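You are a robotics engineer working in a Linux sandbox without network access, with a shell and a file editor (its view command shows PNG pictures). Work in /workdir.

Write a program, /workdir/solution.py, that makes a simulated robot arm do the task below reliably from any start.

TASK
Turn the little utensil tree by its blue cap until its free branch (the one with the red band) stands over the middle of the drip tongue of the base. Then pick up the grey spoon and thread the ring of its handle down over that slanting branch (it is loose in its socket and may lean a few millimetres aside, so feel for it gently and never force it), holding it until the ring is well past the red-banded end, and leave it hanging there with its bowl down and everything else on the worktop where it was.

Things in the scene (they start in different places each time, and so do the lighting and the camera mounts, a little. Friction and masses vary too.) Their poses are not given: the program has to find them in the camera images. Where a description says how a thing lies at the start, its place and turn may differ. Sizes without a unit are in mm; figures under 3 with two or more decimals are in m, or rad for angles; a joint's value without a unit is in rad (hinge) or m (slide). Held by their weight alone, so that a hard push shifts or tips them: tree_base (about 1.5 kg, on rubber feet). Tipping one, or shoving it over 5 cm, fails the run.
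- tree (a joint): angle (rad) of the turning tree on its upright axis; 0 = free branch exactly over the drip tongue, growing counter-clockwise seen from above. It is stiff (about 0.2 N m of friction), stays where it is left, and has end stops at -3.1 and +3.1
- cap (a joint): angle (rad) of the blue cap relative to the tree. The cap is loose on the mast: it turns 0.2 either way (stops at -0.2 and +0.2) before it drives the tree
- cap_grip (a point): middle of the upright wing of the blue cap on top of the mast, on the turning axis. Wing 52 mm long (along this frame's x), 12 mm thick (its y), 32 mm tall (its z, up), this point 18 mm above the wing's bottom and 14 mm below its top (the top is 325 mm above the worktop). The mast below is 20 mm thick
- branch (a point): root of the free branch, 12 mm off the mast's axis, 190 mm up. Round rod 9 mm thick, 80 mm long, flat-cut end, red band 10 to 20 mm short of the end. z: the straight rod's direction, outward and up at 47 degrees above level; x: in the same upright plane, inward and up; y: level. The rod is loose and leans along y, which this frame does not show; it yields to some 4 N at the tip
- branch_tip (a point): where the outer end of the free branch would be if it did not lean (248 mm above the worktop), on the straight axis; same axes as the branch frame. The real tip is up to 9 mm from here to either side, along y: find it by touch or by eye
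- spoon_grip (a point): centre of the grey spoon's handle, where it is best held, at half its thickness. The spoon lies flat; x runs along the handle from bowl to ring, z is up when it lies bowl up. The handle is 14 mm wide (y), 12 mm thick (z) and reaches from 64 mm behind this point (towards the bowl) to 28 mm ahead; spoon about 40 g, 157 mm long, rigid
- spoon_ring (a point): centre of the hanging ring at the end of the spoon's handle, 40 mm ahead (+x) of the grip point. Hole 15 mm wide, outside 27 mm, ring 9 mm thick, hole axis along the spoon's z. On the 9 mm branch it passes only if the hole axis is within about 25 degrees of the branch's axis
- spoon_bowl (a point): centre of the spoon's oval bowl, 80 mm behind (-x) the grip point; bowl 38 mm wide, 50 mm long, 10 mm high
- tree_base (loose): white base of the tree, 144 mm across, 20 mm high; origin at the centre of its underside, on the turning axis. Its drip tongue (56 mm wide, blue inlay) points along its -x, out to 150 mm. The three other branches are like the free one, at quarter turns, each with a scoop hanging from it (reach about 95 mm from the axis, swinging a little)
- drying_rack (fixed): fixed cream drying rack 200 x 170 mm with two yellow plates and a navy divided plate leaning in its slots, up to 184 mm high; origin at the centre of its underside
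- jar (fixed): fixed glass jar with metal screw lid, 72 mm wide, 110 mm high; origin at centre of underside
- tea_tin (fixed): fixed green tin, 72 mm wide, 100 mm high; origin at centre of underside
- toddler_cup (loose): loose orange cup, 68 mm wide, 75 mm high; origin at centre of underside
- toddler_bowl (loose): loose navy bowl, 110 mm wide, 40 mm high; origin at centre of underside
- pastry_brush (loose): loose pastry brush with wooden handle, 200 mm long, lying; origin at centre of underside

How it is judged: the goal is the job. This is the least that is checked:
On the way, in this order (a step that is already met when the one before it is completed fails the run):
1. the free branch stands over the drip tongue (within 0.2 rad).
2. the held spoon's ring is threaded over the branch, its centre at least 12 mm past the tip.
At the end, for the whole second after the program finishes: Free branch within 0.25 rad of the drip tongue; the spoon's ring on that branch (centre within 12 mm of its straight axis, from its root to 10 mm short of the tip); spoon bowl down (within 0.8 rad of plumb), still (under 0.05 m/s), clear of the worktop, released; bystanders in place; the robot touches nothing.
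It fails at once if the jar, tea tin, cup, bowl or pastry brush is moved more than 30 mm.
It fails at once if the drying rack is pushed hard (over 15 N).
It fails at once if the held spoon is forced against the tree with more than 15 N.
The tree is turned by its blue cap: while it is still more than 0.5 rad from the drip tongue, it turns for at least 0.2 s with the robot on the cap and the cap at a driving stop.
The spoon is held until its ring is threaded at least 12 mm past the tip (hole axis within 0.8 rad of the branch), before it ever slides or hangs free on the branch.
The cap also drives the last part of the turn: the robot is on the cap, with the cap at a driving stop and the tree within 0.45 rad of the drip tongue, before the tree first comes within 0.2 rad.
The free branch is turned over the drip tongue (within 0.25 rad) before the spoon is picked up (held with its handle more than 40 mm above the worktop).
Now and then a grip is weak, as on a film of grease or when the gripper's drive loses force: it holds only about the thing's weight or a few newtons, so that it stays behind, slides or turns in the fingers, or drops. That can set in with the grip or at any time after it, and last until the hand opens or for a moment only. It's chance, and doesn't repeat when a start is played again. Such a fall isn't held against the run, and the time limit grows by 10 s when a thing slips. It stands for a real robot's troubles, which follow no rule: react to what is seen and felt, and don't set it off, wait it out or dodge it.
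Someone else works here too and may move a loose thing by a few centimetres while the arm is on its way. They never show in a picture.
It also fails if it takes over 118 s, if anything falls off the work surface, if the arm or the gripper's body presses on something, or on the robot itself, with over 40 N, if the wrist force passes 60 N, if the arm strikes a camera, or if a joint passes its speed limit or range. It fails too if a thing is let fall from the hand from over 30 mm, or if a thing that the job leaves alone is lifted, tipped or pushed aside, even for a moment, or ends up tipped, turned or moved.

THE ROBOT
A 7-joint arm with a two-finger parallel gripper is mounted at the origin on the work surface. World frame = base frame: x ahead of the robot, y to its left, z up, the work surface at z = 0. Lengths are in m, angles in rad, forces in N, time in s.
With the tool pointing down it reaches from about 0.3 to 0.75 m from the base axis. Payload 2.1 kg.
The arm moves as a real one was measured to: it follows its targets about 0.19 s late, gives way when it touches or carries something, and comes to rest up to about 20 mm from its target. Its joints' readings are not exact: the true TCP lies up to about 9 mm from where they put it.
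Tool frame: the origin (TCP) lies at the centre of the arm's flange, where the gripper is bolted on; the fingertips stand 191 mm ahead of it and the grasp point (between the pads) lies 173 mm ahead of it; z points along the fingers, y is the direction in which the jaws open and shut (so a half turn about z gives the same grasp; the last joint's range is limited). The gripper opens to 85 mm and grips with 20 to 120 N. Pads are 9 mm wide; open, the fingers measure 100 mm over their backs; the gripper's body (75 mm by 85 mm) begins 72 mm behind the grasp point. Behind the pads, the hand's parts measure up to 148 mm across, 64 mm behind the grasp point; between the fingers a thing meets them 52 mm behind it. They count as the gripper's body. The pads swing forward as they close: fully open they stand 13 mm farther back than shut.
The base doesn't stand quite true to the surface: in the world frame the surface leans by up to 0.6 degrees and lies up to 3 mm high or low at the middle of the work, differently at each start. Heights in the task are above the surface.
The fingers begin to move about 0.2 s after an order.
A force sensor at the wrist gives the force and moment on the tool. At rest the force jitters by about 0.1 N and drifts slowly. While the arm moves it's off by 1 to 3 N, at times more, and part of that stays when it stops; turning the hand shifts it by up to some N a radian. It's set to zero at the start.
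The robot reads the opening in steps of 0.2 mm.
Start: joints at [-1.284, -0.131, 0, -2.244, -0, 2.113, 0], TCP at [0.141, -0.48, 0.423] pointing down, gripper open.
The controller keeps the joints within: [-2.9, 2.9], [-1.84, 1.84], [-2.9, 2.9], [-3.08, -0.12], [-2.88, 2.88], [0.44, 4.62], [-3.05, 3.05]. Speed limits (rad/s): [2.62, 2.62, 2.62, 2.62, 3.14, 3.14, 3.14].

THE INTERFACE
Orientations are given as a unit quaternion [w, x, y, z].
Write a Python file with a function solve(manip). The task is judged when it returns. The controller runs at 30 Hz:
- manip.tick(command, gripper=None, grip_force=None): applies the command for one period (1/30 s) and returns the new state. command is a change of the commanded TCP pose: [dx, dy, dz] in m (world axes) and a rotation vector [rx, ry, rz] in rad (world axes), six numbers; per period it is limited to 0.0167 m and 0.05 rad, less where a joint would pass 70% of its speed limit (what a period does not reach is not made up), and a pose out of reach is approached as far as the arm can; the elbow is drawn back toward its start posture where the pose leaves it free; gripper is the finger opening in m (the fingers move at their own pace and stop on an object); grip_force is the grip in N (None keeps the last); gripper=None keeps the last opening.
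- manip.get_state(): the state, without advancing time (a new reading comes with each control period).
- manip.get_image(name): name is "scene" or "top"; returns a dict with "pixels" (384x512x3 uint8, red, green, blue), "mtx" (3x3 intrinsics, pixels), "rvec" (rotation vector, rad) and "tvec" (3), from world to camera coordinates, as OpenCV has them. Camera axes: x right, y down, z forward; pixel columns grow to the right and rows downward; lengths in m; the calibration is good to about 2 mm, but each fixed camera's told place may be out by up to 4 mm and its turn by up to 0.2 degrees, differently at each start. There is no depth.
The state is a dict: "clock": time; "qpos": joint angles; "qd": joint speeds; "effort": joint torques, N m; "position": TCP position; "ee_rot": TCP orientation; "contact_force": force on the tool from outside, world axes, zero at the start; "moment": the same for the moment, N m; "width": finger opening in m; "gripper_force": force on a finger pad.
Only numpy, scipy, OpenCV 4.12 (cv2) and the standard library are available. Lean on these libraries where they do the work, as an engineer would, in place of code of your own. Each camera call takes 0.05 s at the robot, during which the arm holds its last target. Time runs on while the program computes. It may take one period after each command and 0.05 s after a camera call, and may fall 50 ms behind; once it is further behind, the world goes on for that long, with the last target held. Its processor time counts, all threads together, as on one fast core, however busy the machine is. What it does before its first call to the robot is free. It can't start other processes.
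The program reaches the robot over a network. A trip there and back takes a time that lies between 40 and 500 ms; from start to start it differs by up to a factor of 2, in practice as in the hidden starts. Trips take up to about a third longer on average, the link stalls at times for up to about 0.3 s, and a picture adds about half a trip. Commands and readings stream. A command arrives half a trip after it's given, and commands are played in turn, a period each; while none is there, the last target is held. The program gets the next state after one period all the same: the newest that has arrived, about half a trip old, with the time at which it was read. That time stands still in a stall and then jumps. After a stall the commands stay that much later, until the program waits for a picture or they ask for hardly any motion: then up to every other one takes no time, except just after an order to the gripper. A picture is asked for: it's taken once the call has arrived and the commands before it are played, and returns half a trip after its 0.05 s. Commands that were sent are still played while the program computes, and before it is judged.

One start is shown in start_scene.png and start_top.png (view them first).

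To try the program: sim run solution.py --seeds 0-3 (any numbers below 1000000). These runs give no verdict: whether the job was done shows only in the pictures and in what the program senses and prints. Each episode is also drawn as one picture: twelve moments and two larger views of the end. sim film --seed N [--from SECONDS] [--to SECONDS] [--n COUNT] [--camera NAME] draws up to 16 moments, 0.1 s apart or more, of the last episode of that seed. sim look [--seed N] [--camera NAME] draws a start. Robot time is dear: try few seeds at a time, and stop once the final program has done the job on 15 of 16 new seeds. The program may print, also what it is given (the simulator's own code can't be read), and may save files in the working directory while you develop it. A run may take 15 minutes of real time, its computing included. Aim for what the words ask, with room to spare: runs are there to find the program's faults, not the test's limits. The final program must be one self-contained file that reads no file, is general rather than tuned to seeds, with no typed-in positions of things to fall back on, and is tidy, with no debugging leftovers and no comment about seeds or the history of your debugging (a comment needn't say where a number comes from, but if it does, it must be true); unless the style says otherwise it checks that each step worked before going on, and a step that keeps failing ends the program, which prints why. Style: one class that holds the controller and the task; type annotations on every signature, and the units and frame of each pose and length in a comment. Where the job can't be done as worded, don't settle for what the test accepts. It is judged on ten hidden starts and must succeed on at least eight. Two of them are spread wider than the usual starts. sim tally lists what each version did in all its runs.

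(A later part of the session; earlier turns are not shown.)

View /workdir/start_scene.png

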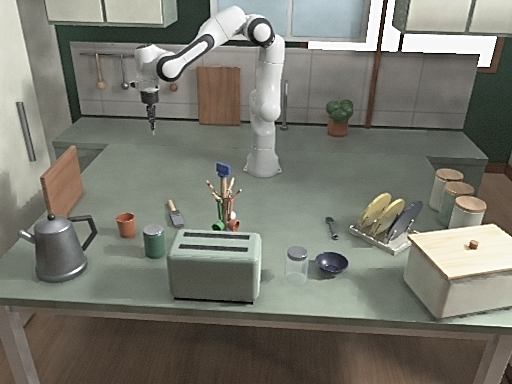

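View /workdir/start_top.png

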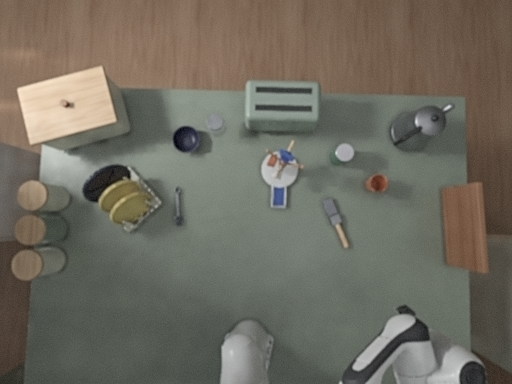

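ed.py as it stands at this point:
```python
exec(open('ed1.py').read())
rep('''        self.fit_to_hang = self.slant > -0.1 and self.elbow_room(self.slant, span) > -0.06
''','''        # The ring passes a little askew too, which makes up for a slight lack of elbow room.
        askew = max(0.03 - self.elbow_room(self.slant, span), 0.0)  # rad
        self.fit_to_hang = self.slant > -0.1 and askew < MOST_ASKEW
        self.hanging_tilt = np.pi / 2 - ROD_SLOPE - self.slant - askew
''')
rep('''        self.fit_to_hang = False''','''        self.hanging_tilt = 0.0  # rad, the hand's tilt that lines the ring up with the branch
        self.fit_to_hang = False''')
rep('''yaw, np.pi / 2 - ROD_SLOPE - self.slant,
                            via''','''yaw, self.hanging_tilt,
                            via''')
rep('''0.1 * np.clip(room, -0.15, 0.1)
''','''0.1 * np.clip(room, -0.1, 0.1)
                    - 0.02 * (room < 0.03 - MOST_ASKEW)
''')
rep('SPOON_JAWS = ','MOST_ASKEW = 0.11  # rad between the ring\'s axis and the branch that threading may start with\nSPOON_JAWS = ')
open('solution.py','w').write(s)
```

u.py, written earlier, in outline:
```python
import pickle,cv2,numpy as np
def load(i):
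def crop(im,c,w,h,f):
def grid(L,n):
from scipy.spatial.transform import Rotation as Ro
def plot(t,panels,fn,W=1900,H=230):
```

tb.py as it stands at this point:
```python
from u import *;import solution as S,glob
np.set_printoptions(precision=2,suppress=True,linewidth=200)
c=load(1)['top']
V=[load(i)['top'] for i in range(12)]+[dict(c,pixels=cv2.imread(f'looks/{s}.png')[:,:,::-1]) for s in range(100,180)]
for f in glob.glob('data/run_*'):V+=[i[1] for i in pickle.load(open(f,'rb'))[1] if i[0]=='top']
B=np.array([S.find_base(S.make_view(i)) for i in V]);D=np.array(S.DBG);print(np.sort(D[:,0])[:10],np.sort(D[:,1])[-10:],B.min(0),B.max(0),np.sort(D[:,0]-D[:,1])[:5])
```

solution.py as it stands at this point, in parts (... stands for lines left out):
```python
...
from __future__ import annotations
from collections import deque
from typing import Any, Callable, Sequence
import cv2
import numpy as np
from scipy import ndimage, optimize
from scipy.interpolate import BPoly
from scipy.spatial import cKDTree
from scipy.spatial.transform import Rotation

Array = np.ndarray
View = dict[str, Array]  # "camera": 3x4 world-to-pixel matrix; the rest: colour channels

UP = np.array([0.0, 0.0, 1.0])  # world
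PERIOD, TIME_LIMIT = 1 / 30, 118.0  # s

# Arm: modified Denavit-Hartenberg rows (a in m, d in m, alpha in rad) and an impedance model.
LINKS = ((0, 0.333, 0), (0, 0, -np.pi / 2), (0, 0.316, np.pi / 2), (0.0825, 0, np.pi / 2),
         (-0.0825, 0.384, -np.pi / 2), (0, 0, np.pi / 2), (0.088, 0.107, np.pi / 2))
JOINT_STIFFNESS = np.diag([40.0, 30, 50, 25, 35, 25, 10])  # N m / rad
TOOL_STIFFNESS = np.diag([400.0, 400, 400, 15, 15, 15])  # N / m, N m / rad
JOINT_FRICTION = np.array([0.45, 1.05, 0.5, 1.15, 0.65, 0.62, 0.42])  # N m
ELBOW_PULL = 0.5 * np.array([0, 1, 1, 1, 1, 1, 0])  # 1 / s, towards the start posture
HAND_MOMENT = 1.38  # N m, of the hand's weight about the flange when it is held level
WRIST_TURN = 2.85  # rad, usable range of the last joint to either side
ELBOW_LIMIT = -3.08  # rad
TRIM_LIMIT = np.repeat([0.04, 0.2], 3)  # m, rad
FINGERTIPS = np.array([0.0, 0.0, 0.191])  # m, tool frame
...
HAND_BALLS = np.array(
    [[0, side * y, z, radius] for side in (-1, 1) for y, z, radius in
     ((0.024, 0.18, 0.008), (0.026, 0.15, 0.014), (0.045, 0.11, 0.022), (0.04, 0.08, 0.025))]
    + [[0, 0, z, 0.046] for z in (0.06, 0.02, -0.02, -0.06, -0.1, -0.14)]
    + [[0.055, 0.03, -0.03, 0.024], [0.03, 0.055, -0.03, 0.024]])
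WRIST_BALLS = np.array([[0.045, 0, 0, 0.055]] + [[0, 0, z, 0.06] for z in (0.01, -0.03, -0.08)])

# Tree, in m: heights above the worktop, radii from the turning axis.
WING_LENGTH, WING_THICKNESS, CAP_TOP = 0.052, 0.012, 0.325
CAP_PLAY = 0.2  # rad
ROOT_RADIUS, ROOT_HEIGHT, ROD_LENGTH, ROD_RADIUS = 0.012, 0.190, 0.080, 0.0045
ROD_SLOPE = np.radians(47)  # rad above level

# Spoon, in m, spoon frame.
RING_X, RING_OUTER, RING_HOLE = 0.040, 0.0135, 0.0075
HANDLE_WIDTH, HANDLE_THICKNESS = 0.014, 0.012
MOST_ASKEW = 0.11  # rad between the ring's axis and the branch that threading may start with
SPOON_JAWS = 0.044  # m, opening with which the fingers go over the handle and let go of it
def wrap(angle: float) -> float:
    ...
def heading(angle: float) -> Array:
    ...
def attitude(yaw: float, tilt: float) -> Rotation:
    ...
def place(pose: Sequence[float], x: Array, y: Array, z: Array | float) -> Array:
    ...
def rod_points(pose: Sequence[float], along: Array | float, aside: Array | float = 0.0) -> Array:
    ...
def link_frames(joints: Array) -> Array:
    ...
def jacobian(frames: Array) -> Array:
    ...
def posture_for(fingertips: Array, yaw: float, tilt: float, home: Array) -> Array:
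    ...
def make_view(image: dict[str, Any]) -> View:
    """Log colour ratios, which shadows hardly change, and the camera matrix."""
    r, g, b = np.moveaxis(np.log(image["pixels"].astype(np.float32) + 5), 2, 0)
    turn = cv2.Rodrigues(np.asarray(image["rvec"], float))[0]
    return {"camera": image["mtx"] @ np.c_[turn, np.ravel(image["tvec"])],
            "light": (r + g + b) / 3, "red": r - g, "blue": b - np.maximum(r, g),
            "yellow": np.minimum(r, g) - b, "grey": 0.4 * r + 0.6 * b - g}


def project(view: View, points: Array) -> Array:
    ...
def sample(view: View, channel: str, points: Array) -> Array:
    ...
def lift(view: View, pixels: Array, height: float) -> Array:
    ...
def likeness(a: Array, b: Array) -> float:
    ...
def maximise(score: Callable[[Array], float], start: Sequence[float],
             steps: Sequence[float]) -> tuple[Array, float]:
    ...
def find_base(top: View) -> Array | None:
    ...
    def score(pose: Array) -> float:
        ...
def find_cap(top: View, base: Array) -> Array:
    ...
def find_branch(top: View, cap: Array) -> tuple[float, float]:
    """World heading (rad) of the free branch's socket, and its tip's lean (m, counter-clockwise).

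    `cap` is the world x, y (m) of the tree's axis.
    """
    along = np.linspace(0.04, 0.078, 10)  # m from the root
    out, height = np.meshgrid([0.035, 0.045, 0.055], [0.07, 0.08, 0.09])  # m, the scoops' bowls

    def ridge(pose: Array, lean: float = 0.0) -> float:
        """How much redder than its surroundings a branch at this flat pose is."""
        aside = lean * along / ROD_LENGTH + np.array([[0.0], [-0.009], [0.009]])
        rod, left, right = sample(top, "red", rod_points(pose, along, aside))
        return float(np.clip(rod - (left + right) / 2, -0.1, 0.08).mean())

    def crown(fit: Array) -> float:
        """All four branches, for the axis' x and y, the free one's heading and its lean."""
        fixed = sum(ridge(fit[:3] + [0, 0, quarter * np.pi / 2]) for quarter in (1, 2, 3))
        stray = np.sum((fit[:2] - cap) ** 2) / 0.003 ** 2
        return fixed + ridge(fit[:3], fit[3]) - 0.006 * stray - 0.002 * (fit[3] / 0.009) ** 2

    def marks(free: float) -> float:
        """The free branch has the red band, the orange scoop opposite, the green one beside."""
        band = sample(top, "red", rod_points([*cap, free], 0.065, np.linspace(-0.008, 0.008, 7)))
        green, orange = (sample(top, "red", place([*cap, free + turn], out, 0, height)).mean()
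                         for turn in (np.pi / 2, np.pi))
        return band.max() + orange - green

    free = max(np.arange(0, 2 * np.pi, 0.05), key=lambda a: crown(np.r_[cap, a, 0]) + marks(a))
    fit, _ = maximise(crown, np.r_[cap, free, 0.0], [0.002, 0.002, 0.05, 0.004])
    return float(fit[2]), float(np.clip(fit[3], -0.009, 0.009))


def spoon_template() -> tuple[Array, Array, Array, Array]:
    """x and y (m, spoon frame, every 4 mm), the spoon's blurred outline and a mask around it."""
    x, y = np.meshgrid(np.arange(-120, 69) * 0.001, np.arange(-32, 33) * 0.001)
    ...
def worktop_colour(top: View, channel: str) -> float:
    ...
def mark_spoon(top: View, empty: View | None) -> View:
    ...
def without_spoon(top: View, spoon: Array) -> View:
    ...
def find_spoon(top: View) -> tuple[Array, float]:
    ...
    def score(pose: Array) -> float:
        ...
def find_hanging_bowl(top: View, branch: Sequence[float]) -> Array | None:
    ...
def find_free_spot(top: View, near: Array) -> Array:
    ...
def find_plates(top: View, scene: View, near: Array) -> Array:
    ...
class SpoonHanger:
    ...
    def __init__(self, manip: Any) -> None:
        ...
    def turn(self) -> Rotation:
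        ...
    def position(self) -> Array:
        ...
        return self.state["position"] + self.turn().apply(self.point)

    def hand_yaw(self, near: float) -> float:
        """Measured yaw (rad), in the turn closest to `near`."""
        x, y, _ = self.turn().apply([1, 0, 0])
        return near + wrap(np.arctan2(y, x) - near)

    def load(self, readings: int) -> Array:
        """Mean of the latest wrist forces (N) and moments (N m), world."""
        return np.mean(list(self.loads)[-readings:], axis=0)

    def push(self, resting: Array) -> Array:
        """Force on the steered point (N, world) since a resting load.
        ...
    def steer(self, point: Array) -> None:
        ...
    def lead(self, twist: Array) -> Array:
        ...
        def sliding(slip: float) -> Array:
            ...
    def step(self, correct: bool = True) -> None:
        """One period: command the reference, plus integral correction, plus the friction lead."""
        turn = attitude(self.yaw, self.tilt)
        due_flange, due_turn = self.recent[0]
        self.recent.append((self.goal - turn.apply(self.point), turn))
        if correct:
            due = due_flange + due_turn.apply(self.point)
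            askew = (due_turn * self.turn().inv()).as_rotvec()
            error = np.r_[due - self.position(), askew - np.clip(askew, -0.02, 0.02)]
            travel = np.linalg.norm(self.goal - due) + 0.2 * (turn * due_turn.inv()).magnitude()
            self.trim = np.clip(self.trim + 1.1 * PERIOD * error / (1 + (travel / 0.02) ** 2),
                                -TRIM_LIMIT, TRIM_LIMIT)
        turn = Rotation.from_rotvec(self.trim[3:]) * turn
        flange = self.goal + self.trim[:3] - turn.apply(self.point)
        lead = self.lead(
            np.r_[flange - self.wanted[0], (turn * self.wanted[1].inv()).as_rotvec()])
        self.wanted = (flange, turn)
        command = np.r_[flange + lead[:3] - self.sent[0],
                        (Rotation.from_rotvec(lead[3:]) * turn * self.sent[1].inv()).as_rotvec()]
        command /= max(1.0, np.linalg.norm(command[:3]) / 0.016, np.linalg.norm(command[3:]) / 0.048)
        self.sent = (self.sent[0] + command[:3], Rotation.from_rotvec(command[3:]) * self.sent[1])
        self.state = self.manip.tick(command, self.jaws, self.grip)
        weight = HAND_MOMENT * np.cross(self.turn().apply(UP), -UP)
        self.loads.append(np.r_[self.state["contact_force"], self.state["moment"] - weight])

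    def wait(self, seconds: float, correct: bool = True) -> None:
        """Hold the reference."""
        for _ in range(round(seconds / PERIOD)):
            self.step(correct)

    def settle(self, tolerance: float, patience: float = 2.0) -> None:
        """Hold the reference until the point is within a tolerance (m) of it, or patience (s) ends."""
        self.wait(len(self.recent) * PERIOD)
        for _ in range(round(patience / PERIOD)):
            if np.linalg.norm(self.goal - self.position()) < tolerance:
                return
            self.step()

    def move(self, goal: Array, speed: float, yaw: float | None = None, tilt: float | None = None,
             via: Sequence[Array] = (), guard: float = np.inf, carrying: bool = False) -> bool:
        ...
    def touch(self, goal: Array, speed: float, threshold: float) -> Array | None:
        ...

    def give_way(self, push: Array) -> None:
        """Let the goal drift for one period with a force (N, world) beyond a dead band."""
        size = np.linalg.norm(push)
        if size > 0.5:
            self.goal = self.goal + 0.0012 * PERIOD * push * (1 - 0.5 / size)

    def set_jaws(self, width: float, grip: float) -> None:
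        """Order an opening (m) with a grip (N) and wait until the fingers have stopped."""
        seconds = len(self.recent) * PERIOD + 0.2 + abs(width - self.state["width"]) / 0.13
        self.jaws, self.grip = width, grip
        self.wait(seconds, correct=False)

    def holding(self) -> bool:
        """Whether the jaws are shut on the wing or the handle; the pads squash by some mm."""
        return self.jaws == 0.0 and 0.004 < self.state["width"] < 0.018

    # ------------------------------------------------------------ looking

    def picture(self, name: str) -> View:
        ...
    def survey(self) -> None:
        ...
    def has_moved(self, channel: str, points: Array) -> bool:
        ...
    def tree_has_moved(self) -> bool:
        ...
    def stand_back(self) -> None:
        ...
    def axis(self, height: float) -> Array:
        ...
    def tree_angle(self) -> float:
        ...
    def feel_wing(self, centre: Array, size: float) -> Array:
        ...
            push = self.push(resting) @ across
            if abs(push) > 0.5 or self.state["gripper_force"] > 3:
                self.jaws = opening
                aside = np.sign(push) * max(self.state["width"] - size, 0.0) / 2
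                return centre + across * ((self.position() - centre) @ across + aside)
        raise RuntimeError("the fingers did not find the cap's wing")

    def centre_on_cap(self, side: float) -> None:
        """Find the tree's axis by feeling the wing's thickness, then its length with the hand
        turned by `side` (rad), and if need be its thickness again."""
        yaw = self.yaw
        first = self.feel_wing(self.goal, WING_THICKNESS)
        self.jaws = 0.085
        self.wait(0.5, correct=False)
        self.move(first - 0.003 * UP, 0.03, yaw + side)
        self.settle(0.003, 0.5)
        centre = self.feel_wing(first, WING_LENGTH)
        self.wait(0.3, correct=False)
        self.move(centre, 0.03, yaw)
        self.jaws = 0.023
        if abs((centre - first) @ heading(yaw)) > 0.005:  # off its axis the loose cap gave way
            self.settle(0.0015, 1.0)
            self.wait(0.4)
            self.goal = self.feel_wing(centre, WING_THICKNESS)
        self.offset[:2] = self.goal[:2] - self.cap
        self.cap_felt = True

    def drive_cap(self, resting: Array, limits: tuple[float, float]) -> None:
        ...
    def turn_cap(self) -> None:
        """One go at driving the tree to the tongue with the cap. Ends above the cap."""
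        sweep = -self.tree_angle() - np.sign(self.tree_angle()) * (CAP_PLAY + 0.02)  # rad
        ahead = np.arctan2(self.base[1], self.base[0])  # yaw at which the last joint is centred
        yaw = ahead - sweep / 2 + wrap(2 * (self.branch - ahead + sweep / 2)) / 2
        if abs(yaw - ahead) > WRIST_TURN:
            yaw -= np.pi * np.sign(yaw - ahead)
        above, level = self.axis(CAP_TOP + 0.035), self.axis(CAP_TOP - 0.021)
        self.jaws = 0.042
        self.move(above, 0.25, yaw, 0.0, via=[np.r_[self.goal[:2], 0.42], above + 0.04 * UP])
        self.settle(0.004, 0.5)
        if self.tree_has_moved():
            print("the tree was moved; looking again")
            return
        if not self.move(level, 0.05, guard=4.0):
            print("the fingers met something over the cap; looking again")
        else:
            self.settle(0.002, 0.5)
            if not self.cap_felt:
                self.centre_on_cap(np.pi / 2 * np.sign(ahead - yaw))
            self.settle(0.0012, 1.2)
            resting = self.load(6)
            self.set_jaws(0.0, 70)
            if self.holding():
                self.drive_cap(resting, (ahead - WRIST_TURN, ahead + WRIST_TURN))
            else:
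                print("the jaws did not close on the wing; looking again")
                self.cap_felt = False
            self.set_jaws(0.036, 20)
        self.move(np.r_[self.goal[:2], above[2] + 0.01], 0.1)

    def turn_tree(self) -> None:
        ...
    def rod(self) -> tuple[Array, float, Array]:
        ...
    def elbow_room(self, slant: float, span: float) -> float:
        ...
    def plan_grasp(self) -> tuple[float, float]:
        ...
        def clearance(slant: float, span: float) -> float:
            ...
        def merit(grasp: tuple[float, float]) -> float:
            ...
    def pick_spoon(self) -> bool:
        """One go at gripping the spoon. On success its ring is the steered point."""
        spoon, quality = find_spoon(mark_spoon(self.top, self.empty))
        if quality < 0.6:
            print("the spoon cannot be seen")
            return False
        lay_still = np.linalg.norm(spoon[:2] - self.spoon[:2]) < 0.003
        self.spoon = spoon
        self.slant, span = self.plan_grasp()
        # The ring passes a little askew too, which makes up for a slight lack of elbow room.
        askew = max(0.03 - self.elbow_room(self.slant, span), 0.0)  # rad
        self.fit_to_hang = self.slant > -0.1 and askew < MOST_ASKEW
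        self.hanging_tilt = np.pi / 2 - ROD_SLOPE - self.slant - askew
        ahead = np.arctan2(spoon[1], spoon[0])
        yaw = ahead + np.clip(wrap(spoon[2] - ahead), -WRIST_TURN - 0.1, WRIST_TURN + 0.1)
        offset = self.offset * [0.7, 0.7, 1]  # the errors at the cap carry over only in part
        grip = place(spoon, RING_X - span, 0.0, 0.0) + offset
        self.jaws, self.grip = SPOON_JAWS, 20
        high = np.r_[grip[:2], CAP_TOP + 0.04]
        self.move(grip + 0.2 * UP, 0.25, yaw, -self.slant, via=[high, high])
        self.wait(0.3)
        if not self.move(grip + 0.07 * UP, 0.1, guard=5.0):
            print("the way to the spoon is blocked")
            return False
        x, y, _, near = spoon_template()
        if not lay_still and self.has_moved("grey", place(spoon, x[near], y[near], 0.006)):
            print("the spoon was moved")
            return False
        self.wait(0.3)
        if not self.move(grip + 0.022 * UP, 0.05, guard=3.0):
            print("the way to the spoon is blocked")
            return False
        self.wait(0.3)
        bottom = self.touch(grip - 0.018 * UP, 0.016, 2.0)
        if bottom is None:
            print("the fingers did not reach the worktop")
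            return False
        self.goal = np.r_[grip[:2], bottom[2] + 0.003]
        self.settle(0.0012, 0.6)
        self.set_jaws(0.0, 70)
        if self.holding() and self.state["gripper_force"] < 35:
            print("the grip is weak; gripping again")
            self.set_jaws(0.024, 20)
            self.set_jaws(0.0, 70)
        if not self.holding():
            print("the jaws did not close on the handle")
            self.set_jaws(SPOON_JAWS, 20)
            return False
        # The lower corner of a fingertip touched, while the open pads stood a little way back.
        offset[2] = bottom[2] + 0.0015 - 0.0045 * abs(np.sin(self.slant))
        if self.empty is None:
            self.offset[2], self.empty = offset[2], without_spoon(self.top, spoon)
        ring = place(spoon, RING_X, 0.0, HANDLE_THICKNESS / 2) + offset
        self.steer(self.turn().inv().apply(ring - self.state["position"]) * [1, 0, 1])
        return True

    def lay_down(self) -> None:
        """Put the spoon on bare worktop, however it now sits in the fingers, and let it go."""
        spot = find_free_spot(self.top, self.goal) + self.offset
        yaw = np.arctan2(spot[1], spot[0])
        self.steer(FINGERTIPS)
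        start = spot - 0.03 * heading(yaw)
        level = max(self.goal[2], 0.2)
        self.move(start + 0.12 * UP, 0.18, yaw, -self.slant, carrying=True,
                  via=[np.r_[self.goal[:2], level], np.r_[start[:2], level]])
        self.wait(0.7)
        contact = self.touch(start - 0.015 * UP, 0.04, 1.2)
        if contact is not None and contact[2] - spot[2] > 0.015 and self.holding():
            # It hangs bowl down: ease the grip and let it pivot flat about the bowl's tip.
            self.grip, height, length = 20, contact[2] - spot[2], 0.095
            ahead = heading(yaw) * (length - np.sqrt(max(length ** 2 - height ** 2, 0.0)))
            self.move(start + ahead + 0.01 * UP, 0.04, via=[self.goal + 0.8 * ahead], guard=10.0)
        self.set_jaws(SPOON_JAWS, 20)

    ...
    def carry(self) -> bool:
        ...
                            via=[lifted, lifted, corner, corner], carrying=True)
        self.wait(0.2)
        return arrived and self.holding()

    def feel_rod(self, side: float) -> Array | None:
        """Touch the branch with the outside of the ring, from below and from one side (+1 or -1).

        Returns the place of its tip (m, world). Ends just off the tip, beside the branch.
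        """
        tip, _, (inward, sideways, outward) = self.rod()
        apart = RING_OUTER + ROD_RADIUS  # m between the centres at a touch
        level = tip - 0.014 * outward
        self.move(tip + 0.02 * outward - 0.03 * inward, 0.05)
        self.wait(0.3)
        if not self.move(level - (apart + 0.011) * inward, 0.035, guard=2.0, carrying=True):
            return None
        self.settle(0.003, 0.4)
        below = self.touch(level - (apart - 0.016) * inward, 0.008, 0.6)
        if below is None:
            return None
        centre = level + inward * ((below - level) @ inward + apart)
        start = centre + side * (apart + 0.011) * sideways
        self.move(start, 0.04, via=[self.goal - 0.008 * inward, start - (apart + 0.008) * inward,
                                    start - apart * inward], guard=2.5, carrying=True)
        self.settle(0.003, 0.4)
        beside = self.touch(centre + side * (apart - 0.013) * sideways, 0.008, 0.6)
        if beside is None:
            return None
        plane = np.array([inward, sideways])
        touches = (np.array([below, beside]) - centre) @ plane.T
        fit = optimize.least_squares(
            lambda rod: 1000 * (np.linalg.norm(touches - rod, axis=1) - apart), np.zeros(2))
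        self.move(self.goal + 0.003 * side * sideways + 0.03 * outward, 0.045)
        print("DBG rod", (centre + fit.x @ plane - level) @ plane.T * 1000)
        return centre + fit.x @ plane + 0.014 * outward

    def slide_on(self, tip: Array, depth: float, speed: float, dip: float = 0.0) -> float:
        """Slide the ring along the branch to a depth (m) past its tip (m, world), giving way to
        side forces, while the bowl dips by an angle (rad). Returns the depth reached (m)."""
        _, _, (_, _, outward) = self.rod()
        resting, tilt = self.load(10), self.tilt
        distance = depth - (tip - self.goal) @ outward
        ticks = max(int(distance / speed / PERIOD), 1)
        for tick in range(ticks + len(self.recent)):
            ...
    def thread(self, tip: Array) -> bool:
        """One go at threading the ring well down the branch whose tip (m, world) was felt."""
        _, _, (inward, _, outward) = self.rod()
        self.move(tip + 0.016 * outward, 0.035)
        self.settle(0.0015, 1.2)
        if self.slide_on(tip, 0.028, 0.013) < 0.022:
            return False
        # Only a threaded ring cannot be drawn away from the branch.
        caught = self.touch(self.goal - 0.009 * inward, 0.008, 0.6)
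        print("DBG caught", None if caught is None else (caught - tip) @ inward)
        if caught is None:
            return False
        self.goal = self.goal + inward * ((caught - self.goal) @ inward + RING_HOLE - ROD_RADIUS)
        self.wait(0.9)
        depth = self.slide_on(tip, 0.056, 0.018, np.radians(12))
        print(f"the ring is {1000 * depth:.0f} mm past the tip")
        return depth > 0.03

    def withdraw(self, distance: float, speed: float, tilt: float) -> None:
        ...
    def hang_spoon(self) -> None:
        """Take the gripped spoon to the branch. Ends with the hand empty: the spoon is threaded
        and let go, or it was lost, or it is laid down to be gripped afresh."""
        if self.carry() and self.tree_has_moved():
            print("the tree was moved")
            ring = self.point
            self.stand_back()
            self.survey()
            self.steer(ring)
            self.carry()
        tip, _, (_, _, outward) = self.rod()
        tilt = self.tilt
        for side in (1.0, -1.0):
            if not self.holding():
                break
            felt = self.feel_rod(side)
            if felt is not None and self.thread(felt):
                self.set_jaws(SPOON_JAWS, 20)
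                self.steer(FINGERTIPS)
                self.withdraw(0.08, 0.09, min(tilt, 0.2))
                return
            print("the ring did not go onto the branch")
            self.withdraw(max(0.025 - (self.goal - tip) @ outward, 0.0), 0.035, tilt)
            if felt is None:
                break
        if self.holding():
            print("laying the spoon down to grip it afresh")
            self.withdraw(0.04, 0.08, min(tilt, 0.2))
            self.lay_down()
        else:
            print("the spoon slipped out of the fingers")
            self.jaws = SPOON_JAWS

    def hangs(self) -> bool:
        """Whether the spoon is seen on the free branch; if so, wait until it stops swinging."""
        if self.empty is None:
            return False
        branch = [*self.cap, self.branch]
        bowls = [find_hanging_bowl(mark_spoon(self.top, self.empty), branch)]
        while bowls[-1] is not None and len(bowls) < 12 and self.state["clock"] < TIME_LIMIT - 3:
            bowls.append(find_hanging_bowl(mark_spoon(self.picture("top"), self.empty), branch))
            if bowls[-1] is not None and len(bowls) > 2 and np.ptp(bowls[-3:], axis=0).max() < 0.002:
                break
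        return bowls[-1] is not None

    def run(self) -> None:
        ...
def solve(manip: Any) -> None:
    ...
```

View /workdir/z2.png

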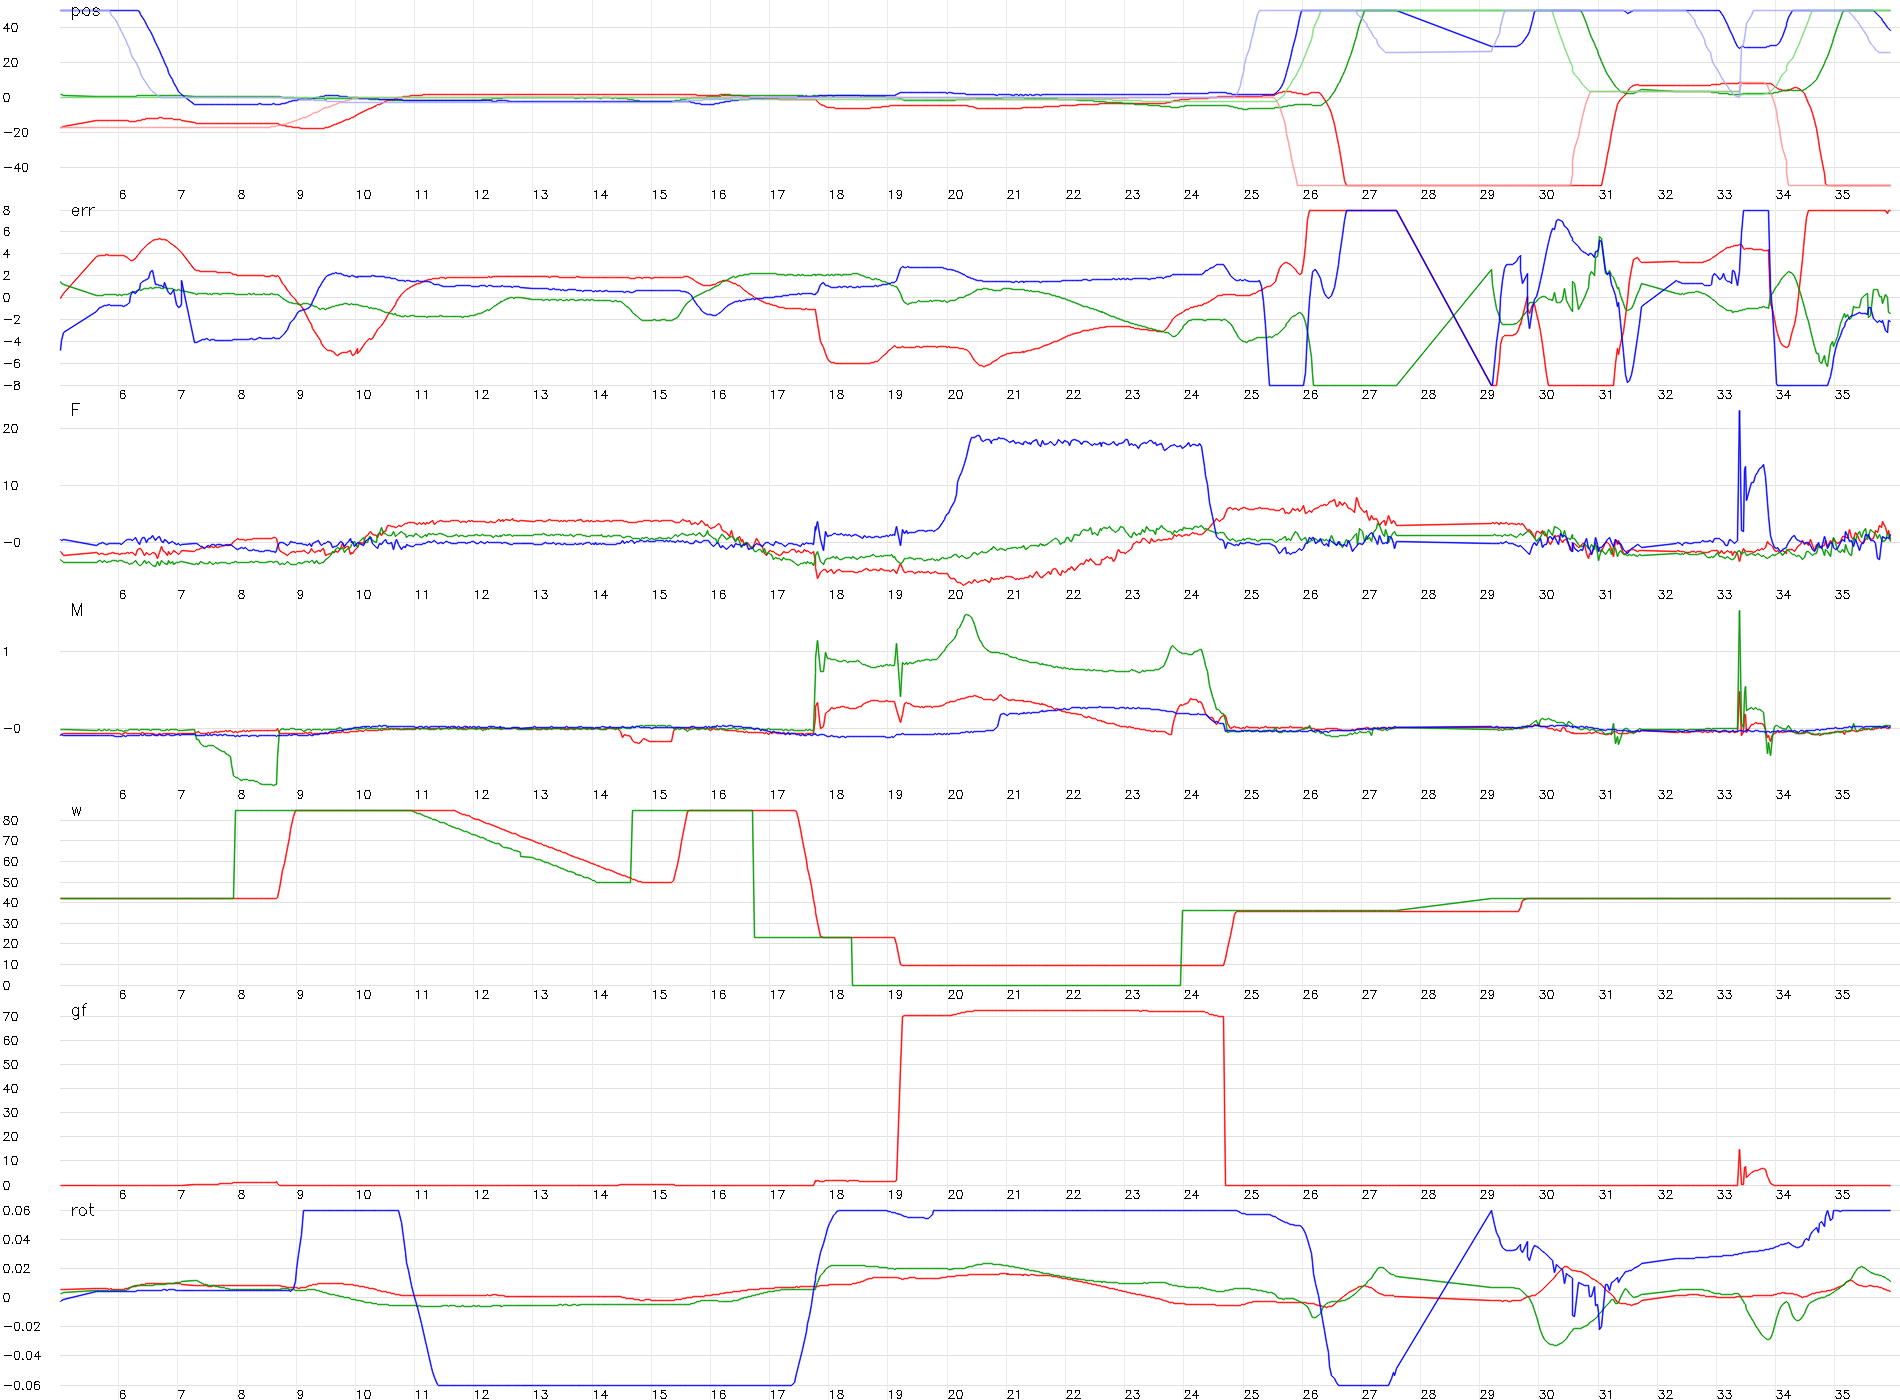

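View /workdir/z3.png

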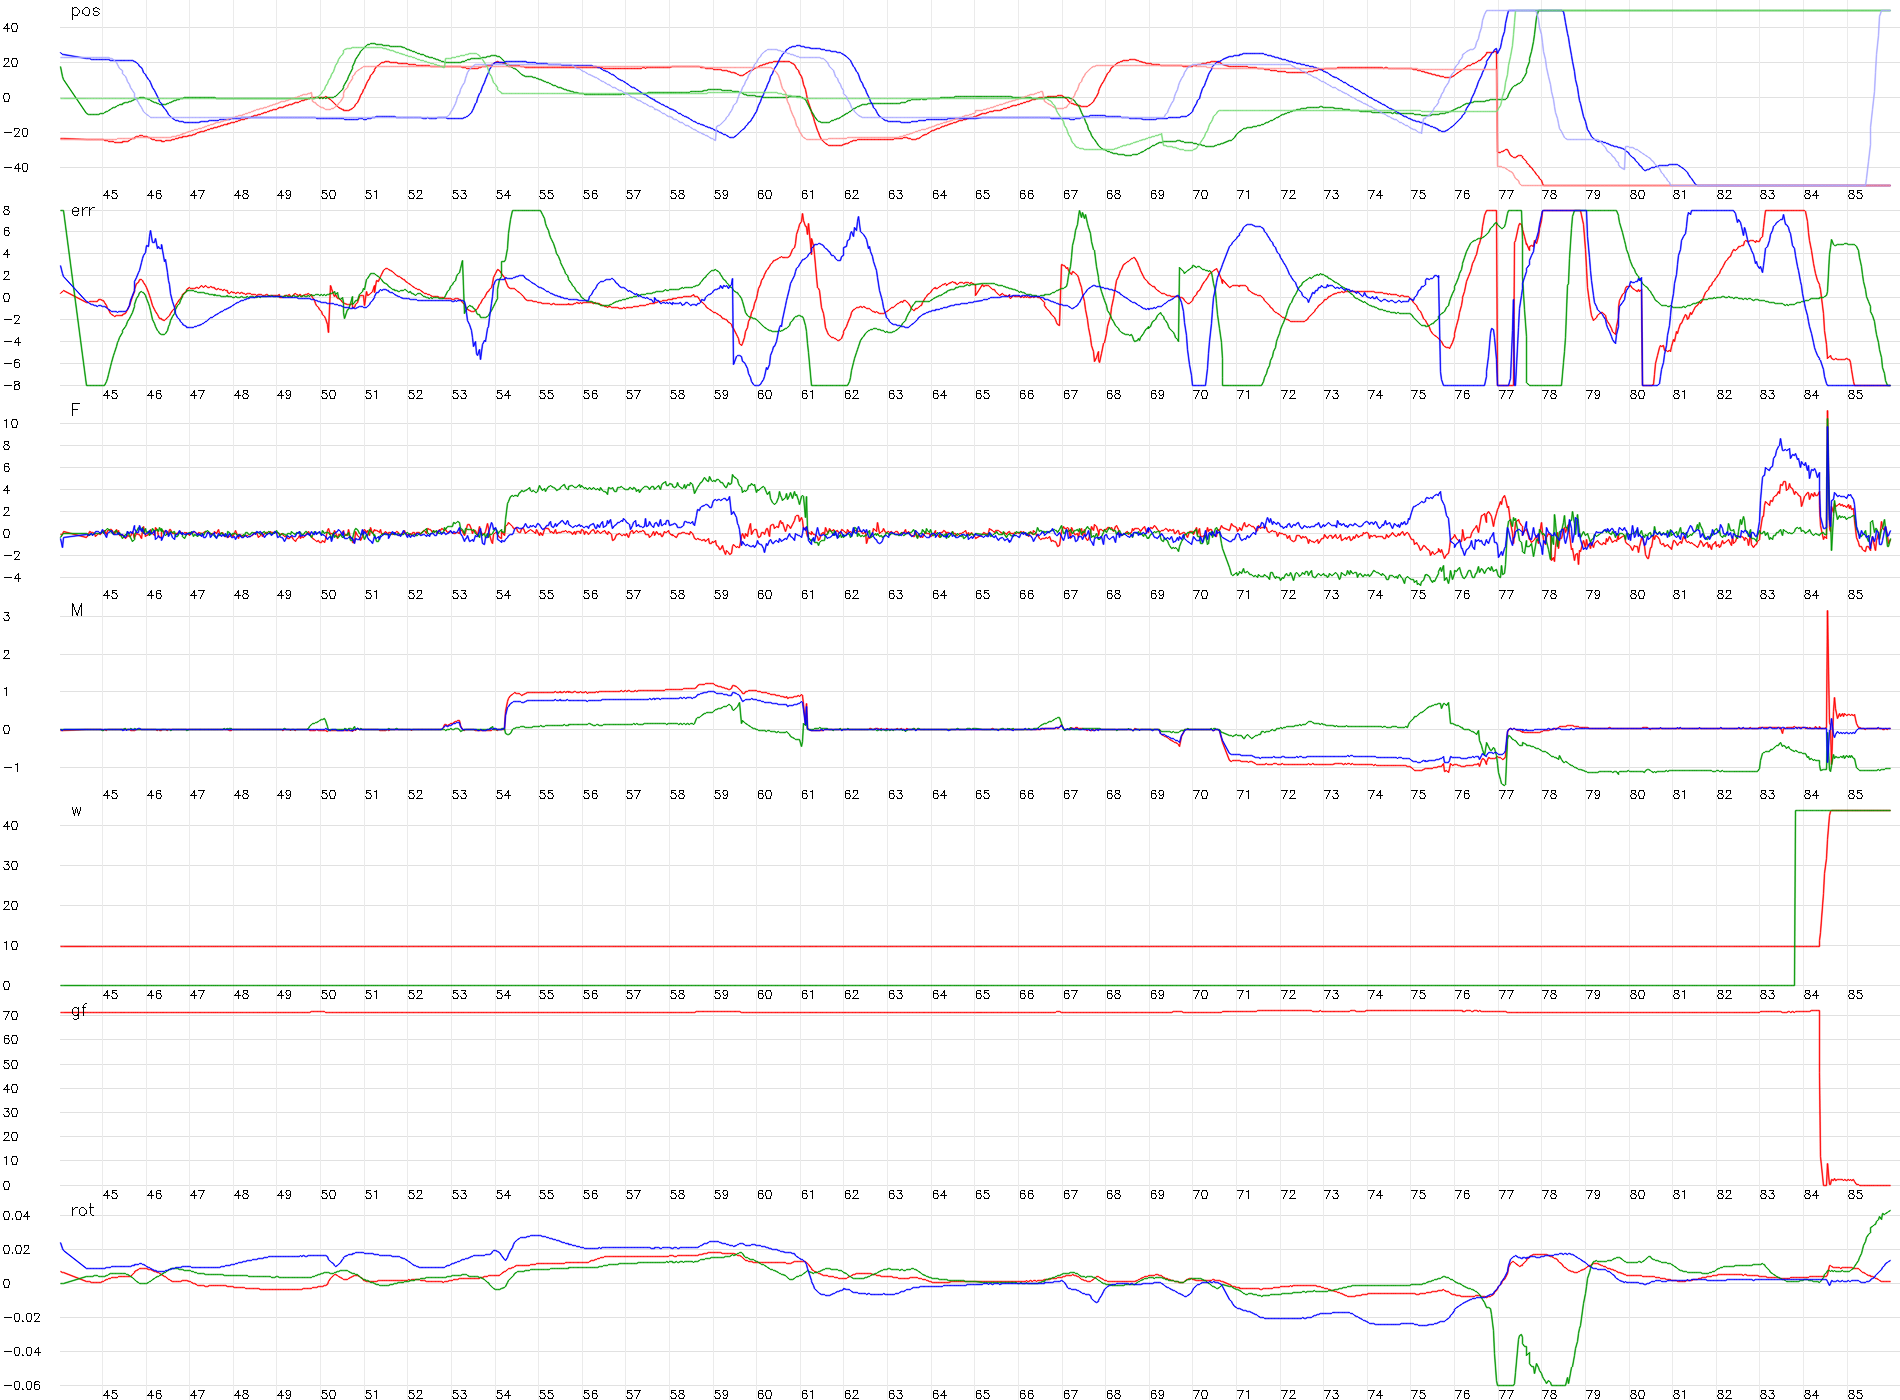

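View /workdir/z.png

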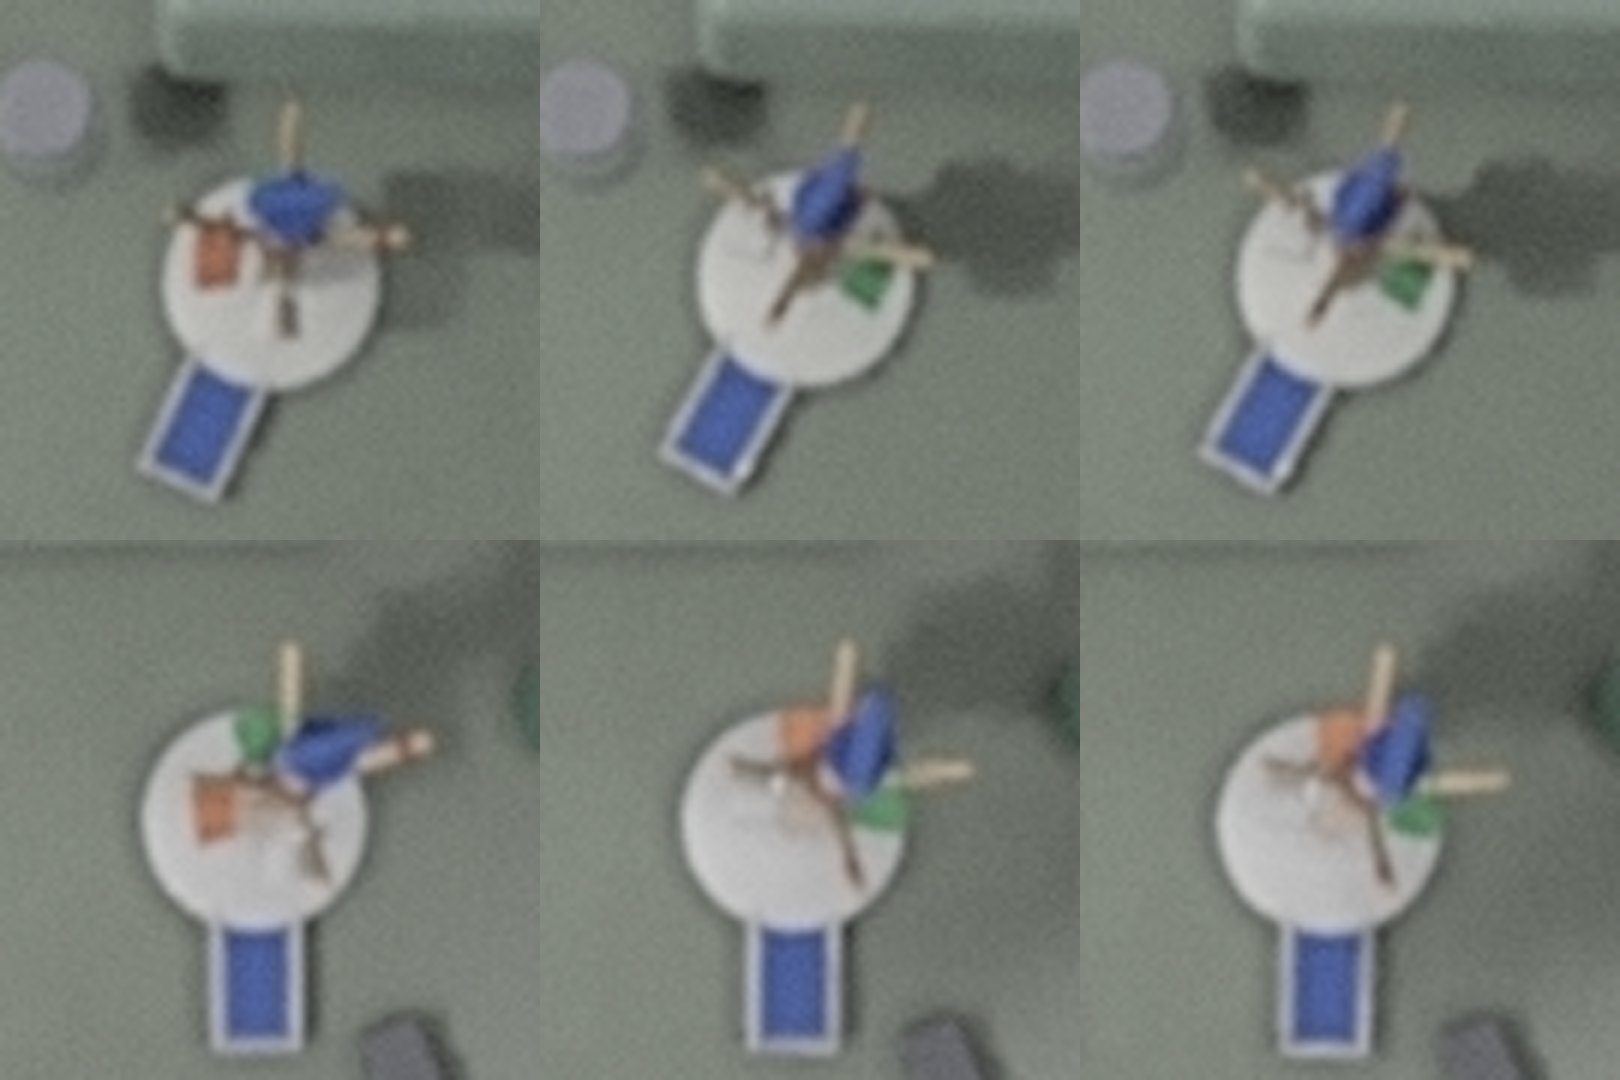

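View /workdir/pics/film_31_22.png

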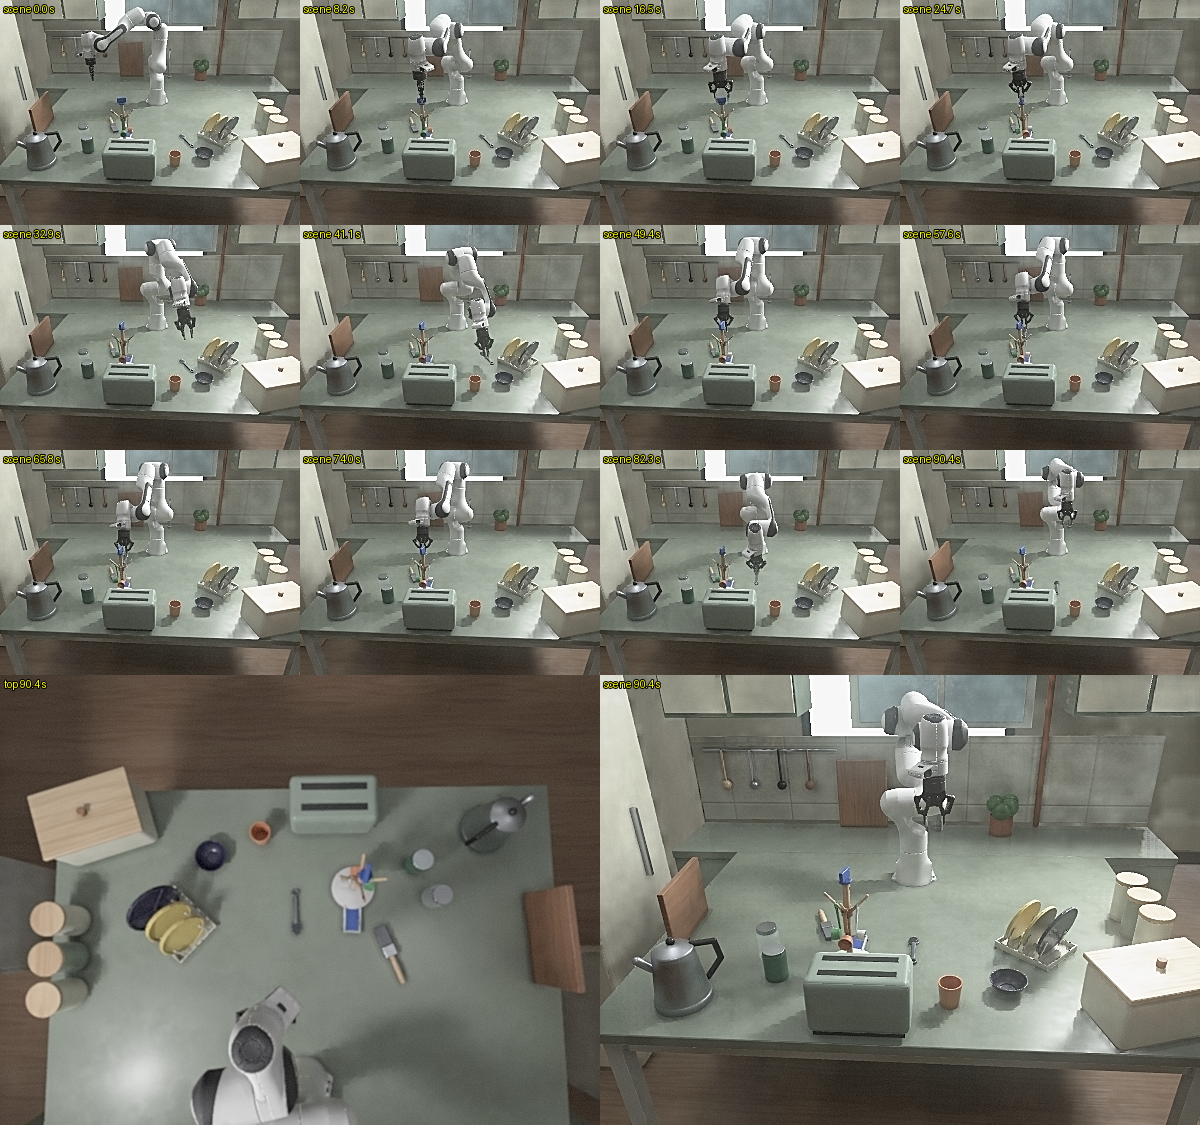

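```bash
cd /workdir; cat > ed.py <<'E'
exec(open('ed1.py').read())
rep('''"yellow": np.minimum(r, g) - b, "grey"''','''"green": g - np.maximum(r, b), "yellow": np.minimum(r, g) - b,
            "grey"''')
between('    def marks(free','    free = max(np.arange','''    def marks(free: float) -> float:
        """The free branch has the red band, the orange scoop opposite and the green one beside it.
        The cap may hide any one of them."""
        band = sample(top, "red", rod_points([*cap, free], 0.065, np.linspace(-0.008, 0.008, 7)))
        green = sample(top, "green", place([*cap, free + np.pi / 2], out, 0, height))
        orange = sample(top, "red", place([*cap, free + np.pi], out, 0, height))
        return (0.5 * max(band.max(), 0.0) + np.clip(orange - 0.05, 0, 0.2).mean()
                + 2 * np.clip(green - 0.03, 0, 0.1).mean())

''')
rep('''            travel = np.linalg.norm(self.goal - due) + 0.2 * (turn * due_turn.inv()).magnitude()
''','''            # Lag is no error: the correction fades out while the reference or the arm is fast.
            travel = (np.linalg.norm(self.goal - due) + 0.2 * (turn * due_turn.inv()).magnitude()
                      + 0.2 * max(self.joint_speed() - 0.05, 0.0))
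''')
rep('''    def load(self''','''    def joint_speed(self) -> float:
        """Speed (rad/s) of the fastest joint."""
        return float(np.max(np.abs(self.state["qd"])))

    def load(self''')
between('    def settle','    def move','''    def settle(self, tolerance: float, patience: float) -> None:
        """Let the arm stop, then give it some time (s) to come within a tolerance (m) of the goal."""
        self.wait(len(self.recent) * PERIOD)
        for _ in range(20):
            if self.joint_speed() > 0.1:
                self.step()
        for _ in range(round(patience / PERIOD)):
            if np.linalg.norm(self.goal - self.position()) > tolerance:
                self.step()

''')
between('    def set_jaws','    def holding','''    def open_jaws(self, width: float) -> None:
        """Open to a width (m) and wait for it."""
        self.jaws, self.grip = width, 20.0
        for _ in range(round(2.0 / PERIOD)):
            if self.state["width"] < width - 0.003:
                self.step(correct=False)

    def close_jaws(self) -> None:
        """Grip, and wait until the fingers have met something or each other."""
        self.jaws, self.grip = 0.0, 70.0
        for _ in range(round(2.0 / PERIOD)):
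            self.step(correct=False)
            if self.state["width"] < 0.016:
                break
        self.wait(0.2, correct=False)

''')
s=re.sub(r'self\.set_jaws\(0\.0, 70\)','self.close_jaws()',s)
s=re.sub(r'self\.set_jaws\((\S+), 20\)',r'self.open_jaws(\1)',s)
rep('''    def centre_on_cap''','''    def feel_cap_top(self) -> None:
        """Set the nearly shut fingers down on the wing to learn its height, then open them."""
        self.move(self.axis(CAP_TOP + 0.02), 0.04)
        self.wait(0.3)
        contact = self.touch(self.axis(CAP_TOP - 0.014), 0.016, 2.0)
        if contact is not None:
            self.offset[2] = contact[2] - CAP_TOP
        self.goal = self.axis(CAP_TOP + 0.008)
        self.wait(0.3)
        self.open_jaws(CAP_JAWS)

    def centre_on_cap''')
rep('''        above, level = self.axis(CAP_TOP + 0.035), self.axis(CAP_TOP - 0.021)
        self.jaws = 0.042
''','''        above = self.axis(CAP_TOP + 0.035)
        self.jaws = CAP_JAWS if self.cap_felt else 0.008
''')
rep('''        if not self.move(level, 0.05, guard=4.0):
            print("the fingers met something over the cap; looking again")
''','''        if not self.cap_felt:
            self.feel_cap_top()
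        if not self.move(self.axis(CAP_TOP - 0.02), 0.035, guard=3.0):
            print("the fingers met something over the cap; looking again")
            self.cap_felt = False
''')
rep('CAP_PLAY = 0.2  # rad\n','CAP_PLAY = 0.2  # rad\nCAP_JAWS = 0.044  # m, opening with which the fingers go over the wing\n')
rep('''            self.offset[2], self.empty = offset[2], without_spoon(self.top, spoon)''','''            self.empty = without_spoon(self.top, spoon)''')
rep('''        self.wait(0.7)
        contact = self.touch(start - 0.015 * UP, 0.04, 1.2)''','''        self.settle(0.005, 0.3)
        self.wait(0.2)
        contact = self.touch(start - 0.015 * UP, 0.035, 2.5)''')
rep('''            self.grip, height, length = 20, contact[2] - spot[2], 0.095
''','''            self.jaws, height, length = HANDLE_WIDTH - 0.001, contact[2] - spot[2], 0.095
''')
rep('''        self.move(self.goal + 0.003 * side * sideways + 0.03 * outward, 0.045)
        print("DBG rod", (centre + fit.x @ plane - level) @ plane.T * 1000)
        return centre + fit.x @ plane + 0.014 * outward
''','''        print("DBG rod", (centre + fit.x @ plane - level) @ plane.T * 1000)
        tip = centre + fit.x @ plane + 0.014 * outward
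        self.move(self.goal + 0.003 * side * sideways + 0.03 * outward, 0.045)
        self.wait(0.3)
        # If the branch is still in the way here, the spoon has turned in the fingers.
        resting = self.load(6)
        if not self.move(tip + 0.016 * outward, 0.03, guard=2.0, carrying=True):
            return None
        self.settle(0.0015, 1.2)
        return tip if np.linalg.norm(self.push(resting)) < 1.5 else None
''')
rep('Ends just off the tip, beside the branch.','Ends with the ring lined up just off the tip.')
rep('''        self.move(tip + 0.016 * outward, 0.035)
        self.settle(0.0015, 1.2)
''','')
rep('''            if felt is None:
                break
''','''            # A second go with the same grip must not use up the time that a fresh grip needs.
            if felt is None or REGRIP_TIME < TIME_LIMIT - self.state["clock"] < REGRIP_TIME + 18:
                break
''')
rep('''PERIOD, TIME_LIMIT = 1 / 30, 118.0  # s
''','''PERIOD, TIME_LIMIT = 1 / 30, 118.0  # s
REGRIP_TIME = 40.0  # s to lay the spoon down, grip it afresh and thread it
''')
rep('''        """Whether the spoon is seen on the free branch; if so, wait until it stops swinging."""
        if self.empty is None:
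            return False
''','''        """Whether the spoon is seen on the free branch and not on the worktop; if so, wait until
        it stops swinging."""
        print("DBG lying", find_spoon(mark_spoon(self.top, self.empty)))
        if find_spoon(mark_spoon(self.top, self.empty))[1] > 0.75:
            return False
''')
open('solution.py','w').write(s)
E
python3 ed.py; grep -n "set_jaws" solution.py; cat > tb.py <<'E'
from u import *;import solution as S,glob
np.set_printoptions(precision=2,suppress=True,linewidth=200)
c=load(1)['top']
def ang(im):
    v=S.make_view(im);b=S.find_base(v);return S.wrap(S.find_branch(v,S.find_cap(v,b))[0]-b[2])
A=np.array([ang(i) for i in [load(i)['top'] for i in range(12)]+[dict(c,pixels=cv2.imread(f'looks/{s}.png')[:,:,::-1]) for s in range(100,180)]]);print(A.min(),A.max())
for f in glob.glob('data/run_*'):
    I=[i[1] for i in pickle.load(open(f,'rb'))[1] if i[0]=='top'];v=[S.make_view(i) for i in(I[1],I[-1])];e=S.without_spoon(v[0],S.find_spoon(S.mark_spoon(v[0],None))[0])
    print(f,np.array([ang(i) for i in I]),'lying q %.2f'%S.find_spoon(S.mark_spoon(v[1],e))[1])
E
python3 tb.py
```

```text
1.0544851449583366 2.4382852086285665
data/run_998182.pkl [ 1.88 -0.01  0.    0.   -0.  ] lying q 0.63
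data/run_13262.pkl [ 1.73 -0.05 -0.08 -0.07 -0.06] lying q 0.96
data/run_26870.pkl [1.68 0.02 0.02 0.12 0.12 0.12 0.12] lying q 0.60
data/run_979261.pkl [1.96 0.14 0.14 0.14 0.13] lying q 0.97
data/run_993462.pkl [1.15 0.06 0.07 0.07 0.07 0.07] lying q 0.64
data/run_986354.pkl [1.91 0.01 0.01 0.01 0.   0.01] lying q 0.53
data/run_979755.pkl [ 1.59 -0.   -0.01 -0.01 -0.  ] lying q 0.52
data/run_971279.pkl [1.57 0.03 0.02 0.04 0.02 0.03 0.02] lying q 0.59
data/run_975413.pkl [2.36 0.09 0.11 0.1  0.1 ] lying q 0.70
data/run_972474.pkl [ 1.88 -0.   -0.01  0.01 -0.02] lying q 0.62
data/run_981970.pkl [ 1.97 -0.    0.   -0.   -0.  ] lying q 0.58
data/run_372.pkl [1.13 0.05 0.04 0.04 0.04 0.05] lying q 0.70
data/run_12007.pkl [ 1.26 -0.01 -0.01 -0.03 -0.03] lying q 0.67
data/run_8467.pkl [1.49 0.05 0.05 0.05 0.02] lying q 0.58
```

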